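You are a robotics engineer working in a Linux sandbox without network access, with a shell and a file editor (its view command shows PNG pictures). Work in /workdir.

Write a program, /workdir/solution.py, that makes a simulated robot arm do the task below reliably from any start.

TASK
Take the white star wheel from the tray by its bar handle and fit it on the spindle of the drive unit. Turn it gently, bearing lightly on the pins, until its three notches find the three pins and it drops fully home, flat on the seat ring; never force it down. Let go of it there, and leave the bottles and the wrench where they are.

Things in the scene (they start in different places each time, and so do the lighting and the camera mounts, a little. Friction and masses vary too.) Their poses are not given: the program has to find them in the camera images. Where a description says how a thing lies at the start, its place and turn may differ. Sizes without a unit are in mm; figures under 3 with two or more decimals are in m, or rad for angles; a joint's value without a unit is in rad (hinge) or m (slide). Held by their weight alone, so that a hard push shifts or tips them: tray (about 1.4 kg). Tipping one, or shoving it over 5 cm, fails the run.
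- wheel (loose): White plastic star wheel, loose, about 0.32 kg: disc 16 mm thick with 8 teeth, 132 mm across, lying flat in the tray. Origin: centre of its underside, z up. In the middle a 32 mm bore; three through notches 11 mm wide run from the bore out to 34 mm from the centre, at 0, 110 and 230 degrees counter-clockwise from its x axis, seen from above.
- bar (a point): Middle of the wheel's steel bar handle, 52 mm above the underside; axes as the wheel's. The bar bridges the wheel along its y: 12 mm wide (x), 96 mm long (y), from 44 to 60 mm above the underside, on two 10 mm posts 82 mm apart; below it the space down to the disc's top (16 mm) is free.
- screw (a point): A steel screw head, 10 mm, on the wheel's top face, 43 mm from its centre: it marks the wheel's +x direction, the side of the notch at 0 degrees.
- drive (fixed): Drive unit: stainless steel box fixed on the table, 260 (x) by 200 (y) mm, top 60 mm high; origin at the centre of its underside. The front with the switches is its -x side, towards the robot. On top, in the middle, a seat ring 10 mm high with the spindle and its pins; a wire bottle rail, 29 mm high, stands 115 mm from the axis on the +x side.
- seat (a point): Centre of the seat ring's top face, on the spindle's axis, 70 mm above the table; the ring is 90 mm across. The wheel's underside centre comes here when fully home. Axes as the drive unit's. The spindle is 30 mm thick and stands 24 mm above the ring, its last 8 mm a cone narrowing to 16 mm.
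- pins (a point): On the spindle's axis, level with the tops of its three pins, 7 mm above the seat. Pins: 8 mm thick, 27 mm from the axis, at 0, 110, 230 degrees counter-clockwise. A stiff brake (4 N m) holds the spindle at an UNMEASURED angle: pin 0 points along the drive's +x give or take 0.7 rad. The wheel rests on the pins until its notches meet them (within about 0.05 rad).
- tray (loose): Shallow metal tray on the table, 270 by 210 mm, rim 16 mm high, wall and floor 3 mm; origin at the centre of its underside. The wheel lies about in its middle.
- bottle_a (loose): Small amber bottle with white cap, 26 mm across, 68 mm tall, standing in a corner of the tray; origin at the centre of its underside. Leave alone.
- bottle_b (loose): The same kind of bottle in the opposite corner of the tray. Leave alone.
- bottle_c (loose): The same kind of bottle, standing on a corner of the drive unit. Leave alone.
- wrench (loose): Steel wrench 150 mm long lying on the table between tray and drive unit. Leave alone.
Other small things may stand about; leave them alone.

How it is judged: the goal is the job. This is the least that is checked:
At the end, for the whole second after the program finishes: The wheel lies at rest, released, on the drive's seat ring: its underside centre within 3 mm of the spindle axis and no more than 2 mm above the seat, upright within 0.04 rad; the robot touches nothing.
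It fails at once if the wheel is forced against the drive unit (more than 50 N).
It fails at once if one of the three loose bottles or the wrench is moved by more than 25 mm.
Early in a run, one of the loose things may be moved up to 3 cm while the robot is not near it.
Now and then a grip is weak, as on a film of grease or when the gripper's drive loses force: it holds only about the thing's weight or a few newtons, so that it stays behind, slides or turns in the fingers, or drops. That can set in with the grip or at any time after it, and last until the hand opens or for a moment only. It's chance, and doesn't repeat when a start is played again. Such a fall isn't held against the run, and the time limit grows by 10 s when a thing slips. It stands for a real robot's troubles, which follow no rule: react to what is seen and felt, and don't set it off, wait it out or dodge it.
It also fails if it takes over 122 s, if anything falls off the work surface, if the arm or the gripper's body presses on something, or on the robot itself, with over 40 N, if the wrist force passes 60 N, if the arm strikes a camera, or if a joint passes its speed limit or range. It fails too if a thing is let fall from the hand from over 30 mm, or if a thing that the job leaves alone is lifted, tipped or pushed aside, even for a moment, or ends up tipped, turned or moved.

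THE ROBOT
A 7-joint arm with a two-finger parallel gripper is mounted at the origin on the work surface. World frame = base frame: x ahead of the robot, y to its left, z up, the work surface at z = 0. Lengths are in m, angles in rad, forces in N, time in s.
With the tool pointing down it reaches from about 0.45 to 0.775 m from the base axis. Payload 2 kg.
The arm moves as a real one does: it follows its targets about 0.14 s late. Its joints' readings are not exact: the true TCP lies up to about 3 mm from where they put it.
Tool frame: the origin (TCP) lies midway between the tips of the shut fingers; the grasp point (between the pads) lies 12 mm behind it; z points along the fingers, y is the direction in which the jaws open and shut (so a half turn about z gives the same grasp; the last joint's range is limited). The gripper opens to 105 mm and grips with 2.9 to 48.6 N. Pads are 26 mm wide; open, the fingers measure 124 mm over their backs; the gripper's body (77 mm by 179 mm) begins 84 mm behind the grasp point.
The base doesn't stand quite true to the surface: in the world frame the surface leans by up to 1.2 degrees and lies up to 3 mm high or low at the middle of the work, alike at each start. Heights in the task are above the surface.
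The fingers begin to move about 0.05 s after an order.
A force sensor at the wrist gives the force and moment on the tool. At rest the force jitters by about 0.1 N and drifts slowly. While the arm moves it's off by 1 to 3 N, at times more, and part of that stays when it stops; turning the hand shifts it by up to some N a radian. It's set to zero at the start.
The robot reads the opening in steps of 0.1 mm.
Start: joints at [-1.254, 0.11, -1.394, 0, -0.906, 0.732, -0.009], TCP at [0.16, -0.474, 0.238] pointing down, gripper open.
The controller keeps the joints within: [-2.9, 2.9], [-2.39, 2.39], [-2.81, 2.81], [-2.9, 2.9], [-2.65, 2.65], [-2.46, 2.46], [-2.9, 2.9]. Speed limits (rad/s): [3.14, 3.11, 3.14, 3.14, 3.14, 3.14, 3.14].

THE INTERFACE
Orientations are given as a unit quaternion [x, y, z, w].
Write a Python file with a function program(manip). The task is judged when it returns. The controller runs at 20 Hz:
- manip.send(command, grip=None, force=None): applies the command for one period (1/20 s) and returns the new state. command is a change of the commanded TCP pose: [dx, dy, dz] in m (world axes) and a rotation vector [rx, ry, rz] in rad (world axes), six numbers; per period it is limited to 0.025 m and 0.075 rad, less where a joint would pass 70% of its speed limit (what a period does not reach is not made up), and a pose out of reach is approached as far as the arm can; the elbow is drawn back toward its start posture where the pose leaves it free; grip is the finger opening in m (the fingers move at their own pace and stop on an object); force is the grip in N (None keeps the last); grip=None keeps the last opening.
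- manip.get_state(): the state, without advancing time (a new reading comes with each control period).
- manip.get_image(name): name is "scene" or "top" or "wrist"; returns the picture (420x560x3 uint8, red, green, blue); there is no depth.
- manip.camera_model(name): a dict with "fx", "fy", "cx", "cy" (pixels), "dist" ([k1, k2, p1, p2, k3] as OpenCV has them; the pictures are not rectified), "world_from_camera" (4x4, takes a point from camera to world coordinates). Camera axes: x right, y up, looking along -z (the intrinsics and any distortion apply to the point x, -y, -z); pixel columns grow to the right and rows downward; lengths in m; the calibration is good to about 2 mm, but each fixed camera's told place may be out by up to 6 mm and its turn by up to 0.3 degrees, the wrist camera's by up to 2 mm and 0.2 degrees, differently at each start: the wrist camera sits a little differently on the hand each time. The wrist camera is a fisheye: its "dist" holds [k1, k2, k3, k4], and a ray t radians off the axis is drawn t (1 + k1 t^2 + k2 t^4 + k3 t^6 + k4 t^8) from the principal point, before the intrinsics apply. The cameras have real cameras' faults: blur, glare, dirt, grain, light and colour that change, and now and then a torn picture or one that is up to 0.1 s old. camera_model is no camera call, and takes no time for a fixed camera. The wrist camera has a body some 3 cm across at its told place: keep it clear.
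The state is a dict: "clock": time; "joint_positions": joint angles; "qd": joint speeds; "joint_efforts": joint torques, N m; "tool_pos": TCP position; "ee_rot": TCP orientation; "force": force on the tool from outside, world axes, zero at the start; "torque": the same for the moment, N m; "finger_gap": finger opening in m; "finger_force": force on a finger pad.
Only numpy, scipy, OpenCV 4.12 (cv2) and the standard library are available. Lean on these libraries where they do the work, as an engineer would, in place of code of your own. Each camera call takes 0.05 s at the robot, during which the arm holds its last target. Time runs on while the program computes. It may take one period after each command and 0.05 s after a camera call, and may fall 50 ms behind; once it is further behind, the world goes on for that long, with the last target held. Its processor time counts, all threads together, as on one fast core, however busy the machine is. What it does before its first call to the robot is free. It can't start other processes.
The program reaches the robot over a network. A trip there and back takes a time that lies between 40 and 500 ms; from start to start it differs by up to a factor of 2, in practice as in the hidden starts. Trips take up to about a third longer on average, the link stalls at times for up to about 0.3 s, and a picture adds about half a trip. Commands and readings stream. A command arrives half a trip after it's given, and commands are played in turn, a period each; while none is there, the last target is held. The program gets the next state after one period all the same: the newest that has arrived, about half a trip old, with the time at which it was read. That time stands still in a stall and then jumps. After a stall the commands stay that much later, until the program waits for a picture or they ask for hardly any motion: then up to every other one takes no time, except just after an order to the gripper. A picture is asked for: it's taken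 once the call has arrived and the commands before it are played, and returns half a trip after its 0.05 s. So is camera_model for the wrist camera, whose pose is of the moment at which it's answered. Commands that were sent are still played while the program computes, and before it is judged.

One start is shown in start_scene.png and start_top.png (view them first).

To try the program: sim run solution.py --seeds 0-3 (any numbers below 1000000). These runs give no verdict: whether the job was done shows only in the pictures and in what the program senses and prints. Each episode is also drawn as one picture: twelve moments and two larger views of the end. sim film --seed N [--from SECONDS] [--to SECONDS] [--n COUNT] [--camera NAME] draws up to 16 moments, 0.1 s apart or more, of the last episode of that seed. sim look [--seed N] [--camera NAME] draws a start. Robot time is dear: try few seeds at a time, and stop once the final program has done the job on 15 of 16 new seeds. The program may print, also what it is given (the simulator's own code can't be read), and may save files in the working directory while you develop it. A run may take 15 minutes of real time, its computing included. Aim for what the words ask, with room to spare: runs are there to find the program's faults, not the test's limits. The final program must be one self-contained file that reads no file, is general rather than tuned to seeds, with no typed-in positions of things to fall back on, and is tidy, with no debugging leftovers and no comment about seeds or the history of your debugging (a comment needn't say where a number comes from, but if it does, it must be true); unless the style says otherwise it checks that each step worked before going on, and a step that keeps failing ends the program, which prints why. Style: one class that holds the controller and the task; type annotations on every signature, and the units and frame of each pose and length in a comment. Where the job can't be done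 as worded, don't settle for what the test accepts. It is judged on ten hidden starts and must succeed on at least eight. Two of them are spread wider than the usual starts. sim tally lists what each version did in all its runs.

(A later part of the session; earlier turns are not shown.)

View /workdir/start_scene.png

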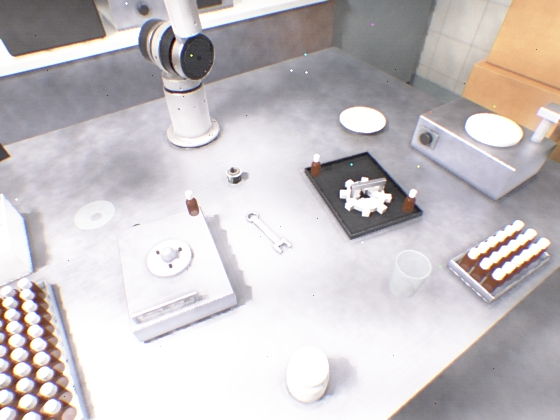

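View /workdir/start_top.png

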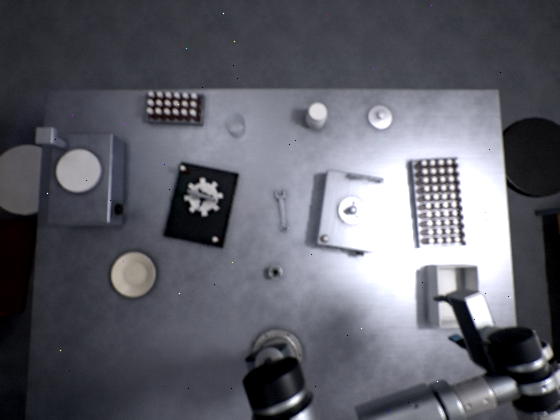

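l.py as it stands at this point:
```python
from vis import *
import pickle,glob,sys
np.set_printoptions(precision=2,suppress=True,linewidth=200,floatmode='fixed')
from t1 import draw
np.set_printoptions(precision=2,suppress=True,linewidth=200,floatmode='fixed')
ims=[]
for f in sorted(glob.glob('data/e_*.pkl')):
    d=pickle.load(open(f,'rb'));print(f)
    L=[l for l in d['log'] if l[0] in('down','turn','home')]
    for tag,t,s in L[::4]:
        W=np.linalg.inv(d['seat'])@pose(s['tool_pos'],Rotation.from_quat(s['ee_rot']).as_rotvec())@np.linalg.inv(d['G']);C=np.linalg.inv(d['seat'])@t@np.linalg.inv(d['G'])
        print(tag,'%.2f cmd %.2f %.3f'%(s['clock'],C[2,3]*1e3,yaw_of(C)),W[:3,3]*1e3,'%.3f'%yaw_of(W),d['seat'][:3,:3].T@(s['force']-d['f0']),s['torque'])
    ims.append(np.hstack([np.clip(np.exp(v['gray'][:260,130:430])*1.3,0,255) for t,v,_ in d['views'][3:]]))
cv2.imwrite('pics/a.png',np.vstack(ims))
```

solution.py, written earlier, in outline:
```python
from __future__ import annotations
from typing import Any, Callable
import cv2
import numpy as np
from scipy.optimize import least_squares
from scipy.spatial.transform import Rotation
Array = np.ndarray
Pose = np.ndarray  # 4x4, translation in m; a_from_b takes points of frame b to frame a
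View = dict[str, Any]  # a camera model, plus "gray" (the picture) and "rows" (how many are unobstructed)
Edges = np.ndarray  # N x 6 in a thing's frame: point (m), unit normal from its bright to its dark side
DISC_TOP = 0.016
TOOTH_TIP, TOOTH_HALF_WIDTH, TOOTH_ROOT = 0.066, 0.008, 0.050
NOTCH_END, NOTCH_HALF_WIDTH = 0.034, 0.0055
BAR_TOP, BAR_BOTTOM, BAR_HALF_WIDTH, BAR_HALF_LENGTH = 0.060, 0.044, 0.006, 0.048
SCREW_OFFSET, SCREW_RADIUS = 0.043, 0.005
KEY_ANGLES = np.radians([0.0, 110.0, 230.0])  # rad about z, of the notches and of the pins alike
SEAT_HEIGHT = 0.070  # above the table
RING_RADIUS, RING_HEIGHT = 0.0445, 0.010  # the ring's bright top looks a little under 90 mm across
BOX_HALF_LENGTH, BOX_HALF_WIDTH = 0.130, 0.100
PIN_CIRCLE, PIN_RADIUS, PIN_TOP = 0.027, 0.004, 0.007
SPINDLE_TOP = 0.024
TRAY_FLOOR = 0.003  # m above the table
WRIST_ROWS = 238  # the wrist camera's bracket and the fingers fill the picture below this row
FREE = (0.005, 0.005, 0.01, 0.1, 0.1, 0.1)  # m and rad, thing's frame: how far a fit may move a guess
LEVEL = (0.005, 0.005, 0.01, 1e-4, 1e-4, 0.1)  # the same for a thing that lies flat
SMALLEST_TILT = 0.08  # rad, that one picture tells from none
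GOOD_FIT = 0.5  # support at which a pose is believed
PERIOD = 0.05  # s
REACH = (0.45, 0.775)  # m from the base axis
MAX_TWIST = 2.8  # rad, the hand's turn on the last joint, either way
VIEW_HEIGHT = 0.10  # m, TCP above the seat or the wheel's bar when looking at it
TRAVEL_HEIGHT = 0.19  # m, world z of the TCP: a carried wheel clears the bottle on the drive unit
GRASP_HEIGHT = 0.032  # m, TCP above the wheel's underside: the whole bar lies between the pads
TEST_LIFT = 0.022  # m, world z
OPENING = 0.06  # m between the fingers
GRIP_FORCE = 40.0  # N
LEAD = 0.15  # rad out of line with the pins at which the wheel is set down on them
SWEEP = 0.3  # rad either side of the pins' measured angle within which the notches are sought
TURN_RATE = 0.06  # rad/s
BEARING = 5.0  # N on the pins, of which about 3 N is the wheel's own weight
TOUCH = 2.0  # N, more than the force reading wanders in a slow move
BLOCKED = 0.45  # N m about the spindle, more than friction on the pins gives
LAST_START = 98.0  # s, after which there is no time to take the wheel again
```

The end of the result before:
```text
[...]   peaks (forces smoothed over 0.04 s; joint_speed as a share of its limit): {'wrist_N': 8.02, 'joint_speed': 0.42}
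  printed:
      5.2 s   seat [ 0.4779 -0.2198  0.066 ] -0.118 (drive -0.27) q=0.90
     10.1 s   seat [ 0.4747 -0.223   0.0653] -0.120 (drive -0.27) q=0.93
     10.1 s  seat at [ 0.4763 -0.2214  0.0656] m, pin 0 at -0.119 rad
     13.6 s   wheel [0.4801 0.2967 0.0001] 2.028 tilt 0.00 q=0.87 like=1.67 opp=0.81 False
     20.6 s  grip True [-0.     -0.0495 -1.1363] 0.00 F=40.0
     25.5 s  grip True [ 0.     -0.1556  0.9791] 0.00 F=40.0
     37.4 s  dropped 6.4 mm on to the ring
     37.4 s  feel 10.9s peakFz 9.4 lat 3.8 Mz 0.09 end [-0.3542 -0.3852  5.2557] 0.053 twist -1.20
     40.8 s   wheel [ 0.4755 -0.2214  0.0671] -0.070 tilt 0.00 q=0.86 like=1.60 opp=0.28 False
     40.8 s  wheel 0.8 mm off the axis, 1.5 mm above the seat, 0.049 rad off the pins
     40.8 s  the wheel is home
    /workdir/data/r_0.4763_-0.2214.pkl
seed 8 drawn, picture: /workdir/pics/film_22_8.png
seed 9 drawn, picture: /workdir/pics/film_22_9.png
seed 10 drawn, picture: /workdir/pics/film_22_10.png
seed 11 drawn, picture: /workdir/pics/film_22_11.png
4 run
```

```bash
cd /workdir; cat > l.py <<'E'
from solution import *
import pickle,sys
np.set_printoptions(precision=2,suppress=True,linewidth=200,floatmode='fixed')
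d=pickle.load(open(sys.argv[1],'rb'));t0,t1=map(float,sys.argv[2:4]);k=int(sys.argv[4])
L=[l for l in d['log'] if t0<l[1]['clock']<t1];f0=L[0][1]['force']
for t,s,h,c in L[::k]:
    W=np.linalg.inv(d['seat'])@pose(s['tool_pos'],Rotation.from_quat(s['ee_rot']).as_rotvec())@h;C=np.linalg.inv(d['seat'])@t@h
    print('%.2f'%s['clock'],C[:3,3]*1e3,'%.3f'%yaw_of(C),W[:3,3]*1e3,'%.3f'%yaw_of(W),d['seat'][:3,:3].T@(s['force']-f0),s['torque'],'%.1f %.0f'%(s['finger_gap']*1e3,s['finger_force']))
E
python3 l.py data/r_0.5599_0.2598.pkl 30.2 55 6; echo; python3 l.py data/r_0.5041_-0.1724.pkl 28.6 49.5 6
```

```text
30.24 [ 0.00  0.00 29.00] 0.150 [ 0.03 -0.40 29.53] 0.150 [0.00 0.00 0.00] [ 0.00 -0.02 -0.02] 11.8 40
30.54 [-0.00 -0.00 28.50] 0.150 [ 0.13 -0.37 29.54] 0.150 [-0.04 -0.22 -0.24] [-0.00 -0.02 -0.00] 11.8 40
30.85 [-0.00 -0.00 27.00] 0.150 [ 0.21 -0.34 29.53] 0.150 [-0.38 -0.17 -0.12] [-0.00 -0.02 -0.00] 11.8 40
31.13 [-0.00 -0.00 25.50] 0.150 [ 0.15 -0.36 28.82] 0.150 [-0.22 -0.33  0.34] [ 0.00 -0.01 -0.01] 11.8 40
31.44 [-0.00 -0.00 24.00] 0.150 [-0.28 -0.51 26.67] 0.150 [-0.73 -0.55 -0.05] [-0.00 -0.01 -0.01] 11.8 40
31.73 [-0.00 -0.00 22.50] 0.150 [ 0.03 -0.41 25.31] 0.150 [-0.44 -0.04 -0.10] [-0.01 -0.02 -0.01] 11.8 40
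32.02 [-0.00 -0.00 21.00] 0.150 [ 0.04 -0.40 23.86] 0.150 [-0.12 -0.17 -0.30] [-0.01 -0.02 -0.01] 11.8 40
32.31 [-0.00 -0.00 19.50] 0.150 [-0.13  0.10 22.45] 0.151 [-0.18 -0.20 -0.45] [ 0.02 -0.02 -0.00] 11.8 40
32.62 [-0.00 -0.00 18.00] 0.150 [-0.13  0.10 20.91] 0.151 [-0.51 -0.04 -0.16] [-0.00 -0.02 -0.00] 11.8 40
32.95 [-0.00 -0.00 16.50] 0.150 [-0.13  0.10 19.24] 0.151 [-0.29 -0.35 -0.07] [-0.01 -0.03 -0.00] 11.8 40
33.26 [-0.00 -0.00 15.00] 0.150 [-0.13  0.10 17.70] 0.151 [ 0.00 -0.36 -0.18] [ 0.01 -0.02 -0.00] 11.8 40
33.56 [-0.00 -0.00 13.50] 0.150 [-0.14  0.10 16.19] 0.151 [-0.13 -0.55 -0.39] [-0.01 -0.02  0.02] 11.8 40
33.85 [-0.00 -0.00 12.45] 0.150 [-0.13  0.10 14.74] 0.151 [-0.06 -0.21  0.07] [-0.00 -0.02 -0.01] 11.8 40
34.15 [-0.00 -0.00 11.85] 0.150 [-0.16  0.09 13.33] 0.151 [-0.36 -0.59 -0.15] [ 0.01 -0.01  0.01] 11.8 40
34.46 [-0.00 -0.00 11.25] 0.150 [-0.13  0.10 12.71] 0.151 [-0.33 -0.34 -0.27] [-0.01 -0.01 -0.01] 11.8 40
34.75 [-0.00 -0.00 10.65] 0.150 [-0.13  0.10 12.11] 0.151 [ 0.01 -0.27 -0.21] [ 0.00 -0.01  0.00] 11.8 40
35.05 [-0.00 -0.00 10.05] 0.150 [-0.13  0.10 11.54] 0.151 [ 0.20 -0.54 -0.52] [ 0.01 -0.02 -0.00] 11.8 40
35.35 [-0.00 -0.00  9.45] 0.150 [ 0.05 -0.44 10.86] 0.150 [-0.24 -0.41 -0.33] [ 0.00 -0.02 -0.01] 11.8 40
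35.65 [-0.00 -0.00  8.85] 0.150 [ 0.09 -0.56 10.24] 0.150 [-0.31 -0.37 -0.37] [-0.00 -0.01  0.01] 11.8 40
35.96 [-0.00 -0.00  8.25] 0.150 [ 0.10 -0.56  9.64] 0.150 [-0.49 -0.13 -0.20] [ 0.00 -0.02 -0.01] 11.8 40
36.24 [-0.00 -0.00  7.65] 0.150 [ 0.11 -0.56  9.17] 0.150 [-0.39 -0.30  0.56] [-0.01 -0.00 -0.00] 11.8 40
36.45 [-0.00 -0.00  7.11] 0.150 [ 0.35 -0.48  9.05] 0.150 [-0.83 -0.56  2.40] [-0.03 -0.01 -0.00] 11.8 40
36.86 [-0.00 -0.00  7.10] 0.150 [ 0.50 -0.45  8.87] 0.150 [-1.77 -1.40  9.25] [-0.21  0.22  0.02] 11.8 40
37.16 [-0.11 -0.07  7.46] 0.147 [ 0.51 -0.45  8.83] 0.150 [-2.05 -1.59 10.59] [-0.25  0.27  0.02] 11.8 40
37.40 [-0.24 -0.16  7.87] 0.147 [ 0.51 -0.45  8.83] 0.150 [-1.97 -1.55 10.51] [-0.27  0.26  0.01] 11.8 40
37.75 [-0.37 -0.25  8.28] 0.147 [ 0.51 -0.45  8.83] 0.149 [-1.97 -1.40 10.12] [-0.25  0.27  0.02] 11.8 40
38.04 [-0.50 -0.34  8.68] 0.147 [ 0.51 -0.45  8.83] 0.149 [-1.76 -1.56 10.32] [-0.26  0.27  0.02] 11.8 40
38.35 [-0.63 -0.42  9.08] 0.147 [ 0.51 -0.45  8.83] 0.149 [-1.91 -1.41 10.48] [-0.26  0.28  0.02] 11.8 40
38.64 [-0.75 -0.51  9.49] 0.147 [ 0.51 -0.45  8.83] 0.149 [-2.12 -1.35 10.49] [-0.25  0.28  0.02] 11.8 40
38.92 [-0.88 -0.59  9.89] 0.147 [ 0.51 -0.45  8.83] 0.149 [-1.91 -1.40 10.35] [-0.25  0.27  0.02] 11.8 40
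39.23 [-1.01 -0.67 10.30] 0.147 [ 0.51 -0.45  8.83] 0.149 [-2.08 -1.47 10.20] [-0.25  0.27  0.01] 11.8 40
39.52 [-1.14 -0.76 10.70] 0.147 [ 0.51 -0.45  8.83] 0.149 [-2.00 -1.44 10.33] [-0.24  0.29  0.02] 11.8 40
39.83 [-1.27 -0.84 11.10] 0.147 [ 0.51 -0.45  8.83] 0.149 [-1.80 -1.55 10.09] [-0.25  0.28  0.01] 11.8 40
40.12 [-1.40 -0.93 11.51] 0.147 [ 0.51 -0.45  8.83] 0.149 [-1.88 -1.44 10.48] [-0.26  0.28  0.01] 11.8 40
40.42 [-1.53 -1.01 11.91] 0.147 [ 0.51 -0.45  8.83] 0.149 [-2.12 -1.18 10.41] [-0.25  0.28  0.02] 11.8 40
40.75 [-1.66 -1.10 12.32] 0.147 [ 0.51 -0.45  8.83] 0.149 [-1.74 -1.38 10.35] [-0.25  0.27  0.02] 11.8 40
41.05 [-1.78 -1.18 12.73] 0.147 [ 0.55 -0.42  8.91] 0.149 [-1.28 -0.77  6.64] [-0.09  0.13  0.01] 11.8 40
41.34 [-1.80 -1.19 12.47] 0.138 [-0.72 -0.81 10.55] 0.148 [ 0.57  0.99 -1.05] [ 0.36 -0.15 -0.01] 11.8 40
41.65 [-1.73 -1.05 11.87] 0.138 [-1.11 -0.87 12.62] 0.140 [ 1.99  3.46 -1.14] [ 0.91 -0.42 -0.01] 11.8 40
41.96 [-1.53 -0.72 11.27] 0.138 [-1.23 -0.91 12.65] 0.138 [ 2.75  3.80 -1.17] [ 1.09 -0.63 -0.02] 11.8 40
42.24 [-1.27 -0.33 10.67] 0.138 [-1.24 -0.91 12.65] 0.138 [ 2.64  4.28 -1.05] [ 1.11 -0.65 -0.02] 11.8 40
42.52 [-1.01  0.07 10.07] 0.138 [-1.24 -0.91 12.65] 0.138 [ 2.67  4.05 -0.94] [ 1.11 -0.64 -0.02] 11.8 40
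42.84 [-0.75  0.47  9.47] 0.138 [-1.24 -0.91 12.65] 0.137 [ 2.51  4.04 -0.95] [ 1.12 -0.62 -0.01] 11.8 40
43.15 [-0.50  0.87  8.87] 0.138 [-1.25 -0.91 12.65] 0.137 [ 2.57  3.85 -1.05] [ 1.12 -0.61 -0.01] 11.8 40
43.46 [-0.25  1.28  8.27] 0.138 [-1.25 -0.90 12.65] 0.136 [ 2.59  4.31 -1.16] [ 1.14 -0.60 -0.01] 11.8 40
43.75 [-0.01  1.70  7.67] 0.138 [-1.25 -0.90 12.65] 0.136 [ 2.64  4.15 -0.98] [ 1.12 -0.59 -0.02] 11.8 40
44.05 [0.29 2.20 7.07] 0.138 [-1.57 -0.95 11.14] 0.135 [4.09 6.25 1.16] [ 1.74 -0.88  0.00] 11.8 40
44.34 [0.69 2.86 6.47] 0.138 [-1.55 -0.93 10.38] 0.135 [3.56 6.41 0.99] [ 1.73 -0.82  0.01] 11.8 40
44.62 [1.03 3.48 5.87] 0.138 [-1.38 -0.90  9.67] 0.134 [2.87 5.12 1.00] [ 1.46 -0.62 -0.00] 11.8 40
44.95 [1.29 3.98 5.33] 0.138 [-1.23 -0.87  9.03] 0.133 [1.03 3.86 3.14] [ 1.13 -0.25  0.01] 11.8 40
45.21 [1.25 4.15 5.56] 0.138 [-0.80 -0.83  8.76] 0.133 [-3.09 -0.15 13.57] [0.18 0.57 0.06] 11.8 40
45.55 [1.04 4.05 6.26] 0.138 [-0.55 -0.57  8.77] 0.133 [-1.81 -1.41 13.63] [-0.15  0.29  0.01] 11.8 40
45.81 [0.91 3.94 6.91] 0.138 [-0.54 -0.54  8.79] 0.133 [-1.66 -1.62 13.44] [-0.20  0.28  0.00] 11.8 40
46.14 [0.80 3.84 7.52] 0.138 [-0.57 -0.55  8.82] 0.133 [-1.32 -1.36 12.30] [-0.12  0.19 -0.01] 11.8 40
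46.42 [0.72 3.77 8.06] 0.138 [-0.60 -0.56  8.84] 0.133 [-0.99 -1.21 11.24] [-0.05  0.06  0.01] 11.8 40
46.73 [0.68 3.73 8.50] 0.138 [-0.63 -0.56  8.87] 0.133 [-0.56 -0.95  9.78] [-0.00 -0.02 -0.01] 11.8 40
47.01 [0.68 3.73 8.84] 0.120 [-0.64 -0.56  8.90] 0.133 [-0.34 -0.71  8.41] [ 0.06 -0.09  0.00] 11.8 40
47.32 [0.68 3.71 9.06] 0.102 [-0.84  0.43  9.02] 0.125 [-0.00 -1.19  5.52] [-0.17 -0.15 -0.00] 11.8 40
47.66 [0.70 3.61 8.91] 0.090 [-0.44  2.02  9.21] 0.109 [ 0.51 -3.75  0.25] [-0.79 -0.36  0.00] 11.8 40
47.93 [0.78 3.24 8.31] 0.090 [-0.16  2.19  9.43] 0.093 [ 1.06 -5.40 -1.30] [-1.21 -0.38  0.02] 11.8 40
48.20 [0.87 2.73 7.71] 0.090 [-0.13  2.21  9.45] 0.090 [ 0.80 -5.56 -1.29] [-1.23 -0.41  0.02] 11.8 40
48.56 [0.95 2.20 7.11] 0.090 [-0.07  2.23  9.46] 0.090 [ 0.26 -5.76 -1.19] [-1.30 -0.26  0.01] 11.8 40
48.86 [0.98 1.64 6.51] 0.090 [-0.03  2.25  9.27] 0.090 [-0.08 -5.74  0.97] [-1.32 -0.16  0.00] 11.8 40
49.14 [0.97 1.09 5.91] 0.090 [-0.02  2.26  9.24] 0.090 [-0.53 -5.85  1.22] [-1.35 -0.09  0.00] 11.8 40
49.45 [0.92 0.53 5.31] 0.090 [-0.01  2.26  9.24] 0.091 [-0.55 -5.73  1.28] [-1.36 -0.06  0.00] 11.8 40
49.76 [ 0.80 -0.05  4.71] 0.090 [0.11 2.30 9.22] 0.091 [-2.04 -6.18  1.41] [-1.50  0.20 -0.02] 11.8 40
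50.06 [ 0.60 -0.69  4.11] 0.090 [0.24 2.34 9.21] 0.092 [-2.65 -6.56  1.71] [-1.59  0.37 -0.01] 11.8 40
50.32 [ 0.31 -1.34  3.89] 0.090 [0.23 2.35 9.00] 0.093 [-3.35 -6.22  7.26] [-1.57  0.42 -0.02] 11.8 40
50.61 [-0.06 -1.97  4.23] 0.090 [0.15 2.33 8.75] 0.094 [-4.14 -6.04 12.99] [-1.57  0.54 -0.01] 11.8 40
50.94 [-0.53 -2.58  4.98] 0.090 [0.04 2.31 8.50] 0.095 [-5.14 -5.63 18.03] [-1.51  0.57 -0.03] 11.8 40
51.23 [-1.05 -3.16  6.01] 0.090 [-0.01  2.29  8.42] 0.095 [-4.67 -5.82 18.08] [-1.49  0.48 -0.01] 11.8 40
51.51 [-1.45 -3.74  6.88] 0.090 [-0.07  2.25  8.50] 0.096 [-2.60 -5.66 13.58] [-1.39  0.08 -0.02] 11.8 40
51.86 [-1.65 -4.20  7.40] 0.090 [-0.03  2.02  8.70] 0.096 [-1.66 -2.37  8.62] [-0.56 -0.02  0.00] 11.8 40
52.14 [-1.72 -4.27  7.63] 0.072 [ 0.47 -0.12  8.52] 0.094 [1.78 2.46 5.32] [ 0.67 -0.54 -0.07] 11.8 40
52.46 [-1.70 -3.77  7.72] 0.054 [-0.21 -1.61  8.55] 0.083 [0.35 8.11 4.41] [2.06 0.07 0.05] 11.8 40
52.73 [-1.68 -2.94  7.69] 0.036 [-0.26 -1.58  8.53] 0.067 [-0.15  7.72  4.14] [2.04 0.21 0.05] 11.8 40
53.05 [-1.71 -2.12  7.58] 0.021 [-0.31 -1.55  8.49] 0.047 [-0.83  7.43  2.19] [2.01 0.31 0.05] 11.8 40
53.35 [-1.78 -1.31  7.18] 0.021 [-0.36 -1.52  8.43] 0.028 [-0.86  7.80 -0.76] [2.03 0.35 0.05] 11.8 40
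53.65 [-1.88 -0.46  6.58] 0.021 [-0.37 -1.52  8.43] 0.022 [-1.23  8.06 -0.42] [2.03 0.38 0.05] 11.8 40
53.90 [-1.99  0.39  5.98] 0.021 [-0.37 -1.52  8.43] 0.021 [-1.09  7.98 -0.17] [2.03 0.40 0.05] 11.8 40
54.25 [-2.11  1.23  5.38] 0.021 [-0.37 -1.52  8.43] 0.019 [-1.31  8.24 -0.31] [2.03 0.40 0.05] 11.8 40
54.55 [-2.20  1.81  4.98] 0.021 [-0.37 -1.52  8.43] 0.018 [-1.20  7.83 -0.12] [2.03 0.40 0.06] 11.8 40
54.84 [-2.20  1.81  4.98] 0.021 [-0.43 -1.56  8.45] 0.017 [ 0.02 -0.57  3.48] [ 0.01 -0.06  0.00] 18.8 0

28.62 [ 0.00  0.00 29.00] 0.150 [-0.19 -0.49 29.57] 0.150 [0.00 0.00 0.00] [-0.02 -0.04  0.00] 11.8 40
28.93 [ 0.00  0.00 29.00] 0.150 [-0.07 -0.55 29.58] 0.150 [-0.12  0.14 -0.31] [-0.01 -0.01 -0.01] 11.8 40
29.22 [-0.00  0.00 27.50] 0.150 [-0.07 -0.56 29.58] 0.150 [-0.42  0.27 -0.35] [-0.01 -0.01 -0.01] 11.8 40
29.52 [-0.00  0.00 26.00] 0.150 [-0.05 -0.56 29.04] 0.150 [-0.25 -0.09 -0.51] [-0.02 -0.03 -0.00] 11.8 40
29.83 [-0.00  0.00 24.50] 0.150 [-0.04 -0.57 27.28] 0.150 [-0.28 -0.16 -0.38] [ 0.01 -0.01  0.00] 11.8 40
30.12 [-0.00  0.00 23.00] 0.150 [-0.08 -0.55 25.86] 0.150 [-0.24  0.02 -0.10] [-0.01 -0.01 -0.01] 11.8 40
30.43 [-0.00  0.00 21.50] 0.150 [-0.09 -0.54 24.28] 0.150 [-0.10 -0.05 -0.11] [-0.00 -0.01  0.00] 11.8 40
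30.70 [-0.00  0.00 20.00] 0.150 [-0.09 -0.54 22.95] 0.150 [ 0.19  0.32 -0.72] [-0.00 -0.01 -0.02] 11.8 40
31.03 [-0.00  0.00 18.50] 0.150 [-0.09 -0.54 21.28] 0.150 [-0.27  0.15 -0.32] [-0.01 -0.01  0.00] 11.8 40
31.33 [-0.00  0.00 17.00] 0.150 [-0.09 -0.54 19.78] 0.150 [-0.08 -0.45 -0.41] [-0.01 -0.02 -0.00] 11.8 40
31.63 [-0.00  0.00 15.50] 0.150 [-0.09 -0.53 18.28] 0.150 [ 0.04  0.06 -0.20] [-0.01  0.00 -0.00] 11.8 40
31.92 [-0.00  0.00 14.00] 0.150 [-0.09 -0.54 16.87] 0.150 [ 0.04 -0.17 -0.24] [-0.00 -0.02 -0.01] 11.8 40
32.23 [-0.00  0.00 12.65] 0.150 [-0.09 -0.53 15.28] 0.150 [ 0.04 -0.04 -0.25] [-0.02 -0.01  0.01] 11.8 40
32.52 [-0.00  0.00 12.05] 0.150 [-0.08 -0.54 13.96] 0.150 [-0.52  0.03 -0.55] [-0.00 -0.02  0.01] 11.8 40
32.82 [-0.00  0.00 11.45] 0.150 [-0.08 -0.54 12.99] 0.150 [-0.10 -0.30 -0.43] [-0.00 -0.02 -0.00] 11.8 40
33.13 [-0.00  0.00 10.85] 0.150 [-0.09 -0.54 12.32] 0.150 [-0.36  0.20 -0.36] [-0.01 -0.02  0.00] 11.8 40
33.44 [-0.00  0.00 10.25] 0.150 [-0.09 -0.53 11.70] 0.150 [-0.50  0.05 -0.49] [-0.00 -0.01 -0.00] 11.8 40
33.73 [-0.00  0.00  9.65] 0.150 [-0.09 -0.53 11.11] 0.150 [-0.23 -0.33 -0.20] [ 0.00 -0.02 -0.01] 11.8 40
34.03 [-0.00  0.00  9.05] 0.150 [-0.10 -0.53 10.51] 0.150 [-0.28 -0.21 -0.31] [-0.01 -0.02  0.01] 11.8 40
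34.33 [-0.00  0.00  8.45] 0.150 [-0.10 -0.53  9.91] 0.150 [ 0.13 -0.02 -0.40] [-0.01 -0.01  0.00] 11.8 40
34.63 [-0.00  0.00  7.85] 0.150 [-0.09 -0.53  9.37] 0.150 [-0.05  0.28 -0.36] [-0.01 -0.01  0.00] 11.8 40
34.93 [-0.00  0.00  7.25] 0.150 [-0.04 -0.56  8.89] 0.150 [-0.26  0.18  1.27] [0.02 0.02 0.01] 11.8 40
35.22 [-0.00  0.00  6.95] 0.150 [ 0.13 -0.54  8.78] 0.150 [-1.76 -0.54  6.53] [-0.24  0.32 -0.02] 11.8 40
35.52 [-0.16 -0.07  7.24] 0.150 [ 0.21 -0.48  8.69] 0.150 [-2.90 -0.90 11.20] [-0.38  0.55 -0.02] 11.8 40
35.83 [-0.37 -0.14  7.72] 0.150 [ 0.21 -0.48  8.69] 0.150 [-2.61 -0.94 11.37] [-0.37  0.55 -0.03] 11.8 40
36.13 [-0.58 -0.22  8.20] 0.150 [ 0.21 -0.48  8.69] 0.150 [-2.76 -0.96 11.27] [-0.38  0.56 -0.01] 11.8 40
36.42 [-0.80 -0.31  8.68] 0.150 [ 0.21 -0.48  8.69] 0.150 [-2.86 -0.89 11.06] [-0.38  0.57 -0.01] 11.8 40
36.72 [-1.01 -0.39  9.16] 0.150 [ 0.21 -0.48  8.69] 0.150 [-3.07 -0.73 11.12] [-0.38  0.55 -0.02] 11.8 40
37.03 [-1.24 -0.47  9.64] 0.150 [ 0.21 -0.48  8.69] 0.151 [-3.04 -1.01 11.19] [-0.36  0.55 -0.04] 11.8 40
37.31 [-1.47 -0.56 10.12] 0.150 [ 0.20 -0.48  8.69] 0.151 [-2.79 -1.02 11.37] [-0.36  0.56 -0.04] 11.8 40
37.64 [-1.69 -0.64 10.61] 0.150 [ 0.20 -0.48  8.69] 0.151 [-3.07 -1.15 11.32] [-0.36  0.56 -0.06] 11.8 40
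37.93 [-1.93 -0.73 11.09] 0.150 [ 0.20 -0.48  8.69] 0.151 [-2.79 -0.77 10.97] [-0.35  0.57 -0.06] 11.8 40
38.18 [-2.15 -0.82 11.58] 0.150 [ 0.20 -0.48  8.69] 0.152 [-2.83 -0.81 11.46] [-0.35  0.56 -0.06] 11.8 40
38.54 [-2.37 -0.89 12.06] 0.150 [ 0.21 -0.48  8.69] 0.152 [-2.89 -0.83 11.27] [-0.32  0.55 -0.07] 11.8 40
38.82 [-2.59 -0.97 12.44] 0.144 [ 0.23 -0.44  8.92] 0.153 [-1.59 -0.26  0.72] [-0.07  0.38  0.00] 11.8 40
39.14 [-2.61 -0.97 11.92] 0.144 [-1.30  0.39 11.82] 0.154 [ 0.23  0.33 -0.20] [ 0.02 -0.02 -0.00] 11.8 40
39.42 [-2.61 -0.97 11.32] 0.144 [-2.49 -0.91 12.38] 0.146 [ 0.34  0.37 -0.60] [ 0.15 -0.14 -0.01] 11.8 40
39.73 [-2.59 -0.94 10.72] 0.144 [-2.58 -1.08 12.38] 0.145 [ 1.01  1.98 -0.69] [ 0.50 -0.26  0.01] 11.8 40
40.02 [-2.51 -0.83 10.22] 0.144 [-2.61 -1.13 12.38] 0.144 [ 1.42  2.44 -0.86] [ 0.67 -0.31  0.02] 11.8 40
40.33 [-2.38 -0.66  9.62] 0.144 [-2.72 -1.10 12.24] 0.144 [ 2.19  1.93 -0.13] [ 0.57 -0.57 -0.02] 11.8 40
40.62 [-2.19 -0.49  9.02] 0.144 [-2.78 -1.05 11.55] 0.144 [2.11 2.04 0.22] [ 0.64 -0.55  0.01] 11.8 40
40.91 [-1.99 -0.33  8.42] 0.144 [-2.68 -1.11 10.94] 0.143 [2.31 2.45 0.20] [ 0.66 -0.48  0.00] 11.8 40
41.23 [-1.79 -0.13  7.82] 0.144 [-2.56 -1.17  9.34] 0.143 [1.80 2.72 0.28] [ 0.74 -0.43  0.02] 11.8 40
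41.51 [-1.62  0.09  7.22] 0.144 [-2.47 -1.20  8.84] 0.142 [1.89 2.98 1.92] [ 0.82 -0.40 -0.00] 11.8 40
41.83 [-1.50  0.40  7.07] 0.144 [-2.32 -1.27  8.71] 0.142 [0.30 4.33 7.22] [ 0.98 -0.02  0.01] 11.8 40
42.13 [-1.54  0.59  7.36] 0.138 [-2.05 -1.09  8.62] 0.142 [-2.15  0.62 10.05] [0.04 0.39 0.01] 11.8 40
42.42 [-1.66  0.61  7.71] 0.123 [-1.57 -1.15  8.65] 0.139 [-1.22  0.02  8.35] [-0.08  0.28  0.02] 11.8 40
42.73 [-1.71  0.60  8.10] 0.114 [-1.44 -1.13  8.59] 0.130 [-0.96 -0.73 10.95] [-0.15  0.24  0.06] 11.8 40
43.02 [-1.72  0.59  8.52] 0.111 [-1.42 -1.12  8.57] 0.115 [-0.64 -0.26  9.05] [-0.14  0.13  0.05] 11.8 40
43.34 [-1.72  0.59  8.84] 0.093 [-1.42 -1.12  8.56] 0.112 [-0.61 -0.36  8.74] [-0.13  0.12  0.06] 11.8 40
43.62 [-1.72  0.59  9.10] 0.075 [-1.37 -1.06  8.52] 0.099 [-0.44 -1.63  6.29] [-0.41  0.10 -0.00] 11.8 40
43.92 [-1.77  0.46  9.16] 0.057 [-1.05 -0.40  8.48] 0.084 [-1.15 -2.26  3.37] [-0.58  0.13 -0.04] 11.8 40
44.23 [-1.81  0.34  8.88] 0.048 [-0.94 -0.08  8.41] 0.067 [ 0.00 -0.65 -0.78] [-0.24 -0.01 -0.05] 11.8 40
44.52 [-1.81  0.34  8.28] 0.048 [-1.71  0.34  8.52] 0.051 [ 0.22 -1.07 -0.86] [-0.30 -0.18 -0.04] 11.8 40
44.83 [-1.81  0.33  7.68] 0.048 [-2.04  0.54  9.11] 0.049 [ 0.21 -0.22 -0.18] [-0.09 -0.07  0.00] 11.8 40
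45.13 [-1.81  0.33  7.08] 0.048 [-2.04  0.54  9.11] 0.049 [ 0.29 -0.37 -0.55] [-0.09 -0.09  0.01] 11.8 40
45.42 [-1.79  0.30  6.48] 0.048 [-2.21  0.60  8.72] 0.049 [ 0.42 -1.12  0.73] [-0.32 -0.24  0.01] 11.8 40
45.73 [-1.78  0.27  6.10] 0.048 [-2.14  0.57  8.33] 0.049 [-0.57 -0.66  3.63] [-0.21 -0.07 -0.00] 11.8 40
46.02 [-1.78  0.23  5.66] 0.048 [-1.77  0.36  7.76] 0.048 [ 0.14 -1.58 -0.23] [-0.35 -0.14 -0.07] 11.8 40
46.33 [-1.76  0.16  5.06] 0.048 [-1.58  0.26  6.95] 0.048 [-0.11 -1.31 -0.32] [-0.35 -0.10 -0.04] 11.8 40
46.61 [-1.75  0.08  4.46] 0.048 [-1.53  0.22  6.23] 0.048 [ 0.12 -1.38  0.10] [-0.40 -0.12 -0.06] 11.8 40
46.93 [-1.74  0.01  3.86] 0.048 [-1.51  0.21  5.30] 0.048 [ 0.17 -1.41 -0.20] [-0.43 -0.12 -0.06] 11.8 40
47.21 [-1.72 -0.03  3.26] 0.048 [-1.63 -0.07  4.78] 0.048 [1.48 0.76 0.05] [ 0.22 -0.33 -0.04] 11.8 40
47.53 [-1.63  0.01  2.66] 0.048 [-1.59 -0.30  4.14] 0.048 [1.80 1.03 0.01] [ 0.27 -0.42 -0.06] 11.8 40
47.83 [-1.50  0.06  2.06] 0.048 [-1.54 -0.37  3.57] 0.048 [1.82 0.90 0.31] [ 0.25 -0.44 -0.07] 11.8 40
48.12 [-1.39  0.12  1.46] 0.048 [-1.53 -0.38  2.97] 0.048 [1.58 0.84 0.34] [ 0.25 -0.46 -0.06] 11.8 40
48.42 [-1.27  0.16  0.86] 0.048 [-1.51 -0.39  2.36] 0.048 [ 1.78  0.97 -0.10] [ 0.25 -0.46 -0.06] 11.8 40
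48.73 [-1.17  0.22  0.32] 0.048 [-1.49 -0.37  1.98] 0.048 [1.19 1.95 3.08] [ 0.43 -0.36 -0.05] 11.8 40
48.98 [-1.07  0.43  0.31] 0.048 [-1.52 -0.29  1.89] 0.048 [0.62 4.25 8.30] [ 0.80 -0.24 -0.05] 11.8 40
49.33 [-1.06  0.48  0.35] 0.048 [-1.53 -0.26  1.85] 0.048 [ 0.50  5.35 10.83] [ 0.97 -0.18 -0.03] 11.8 40
```

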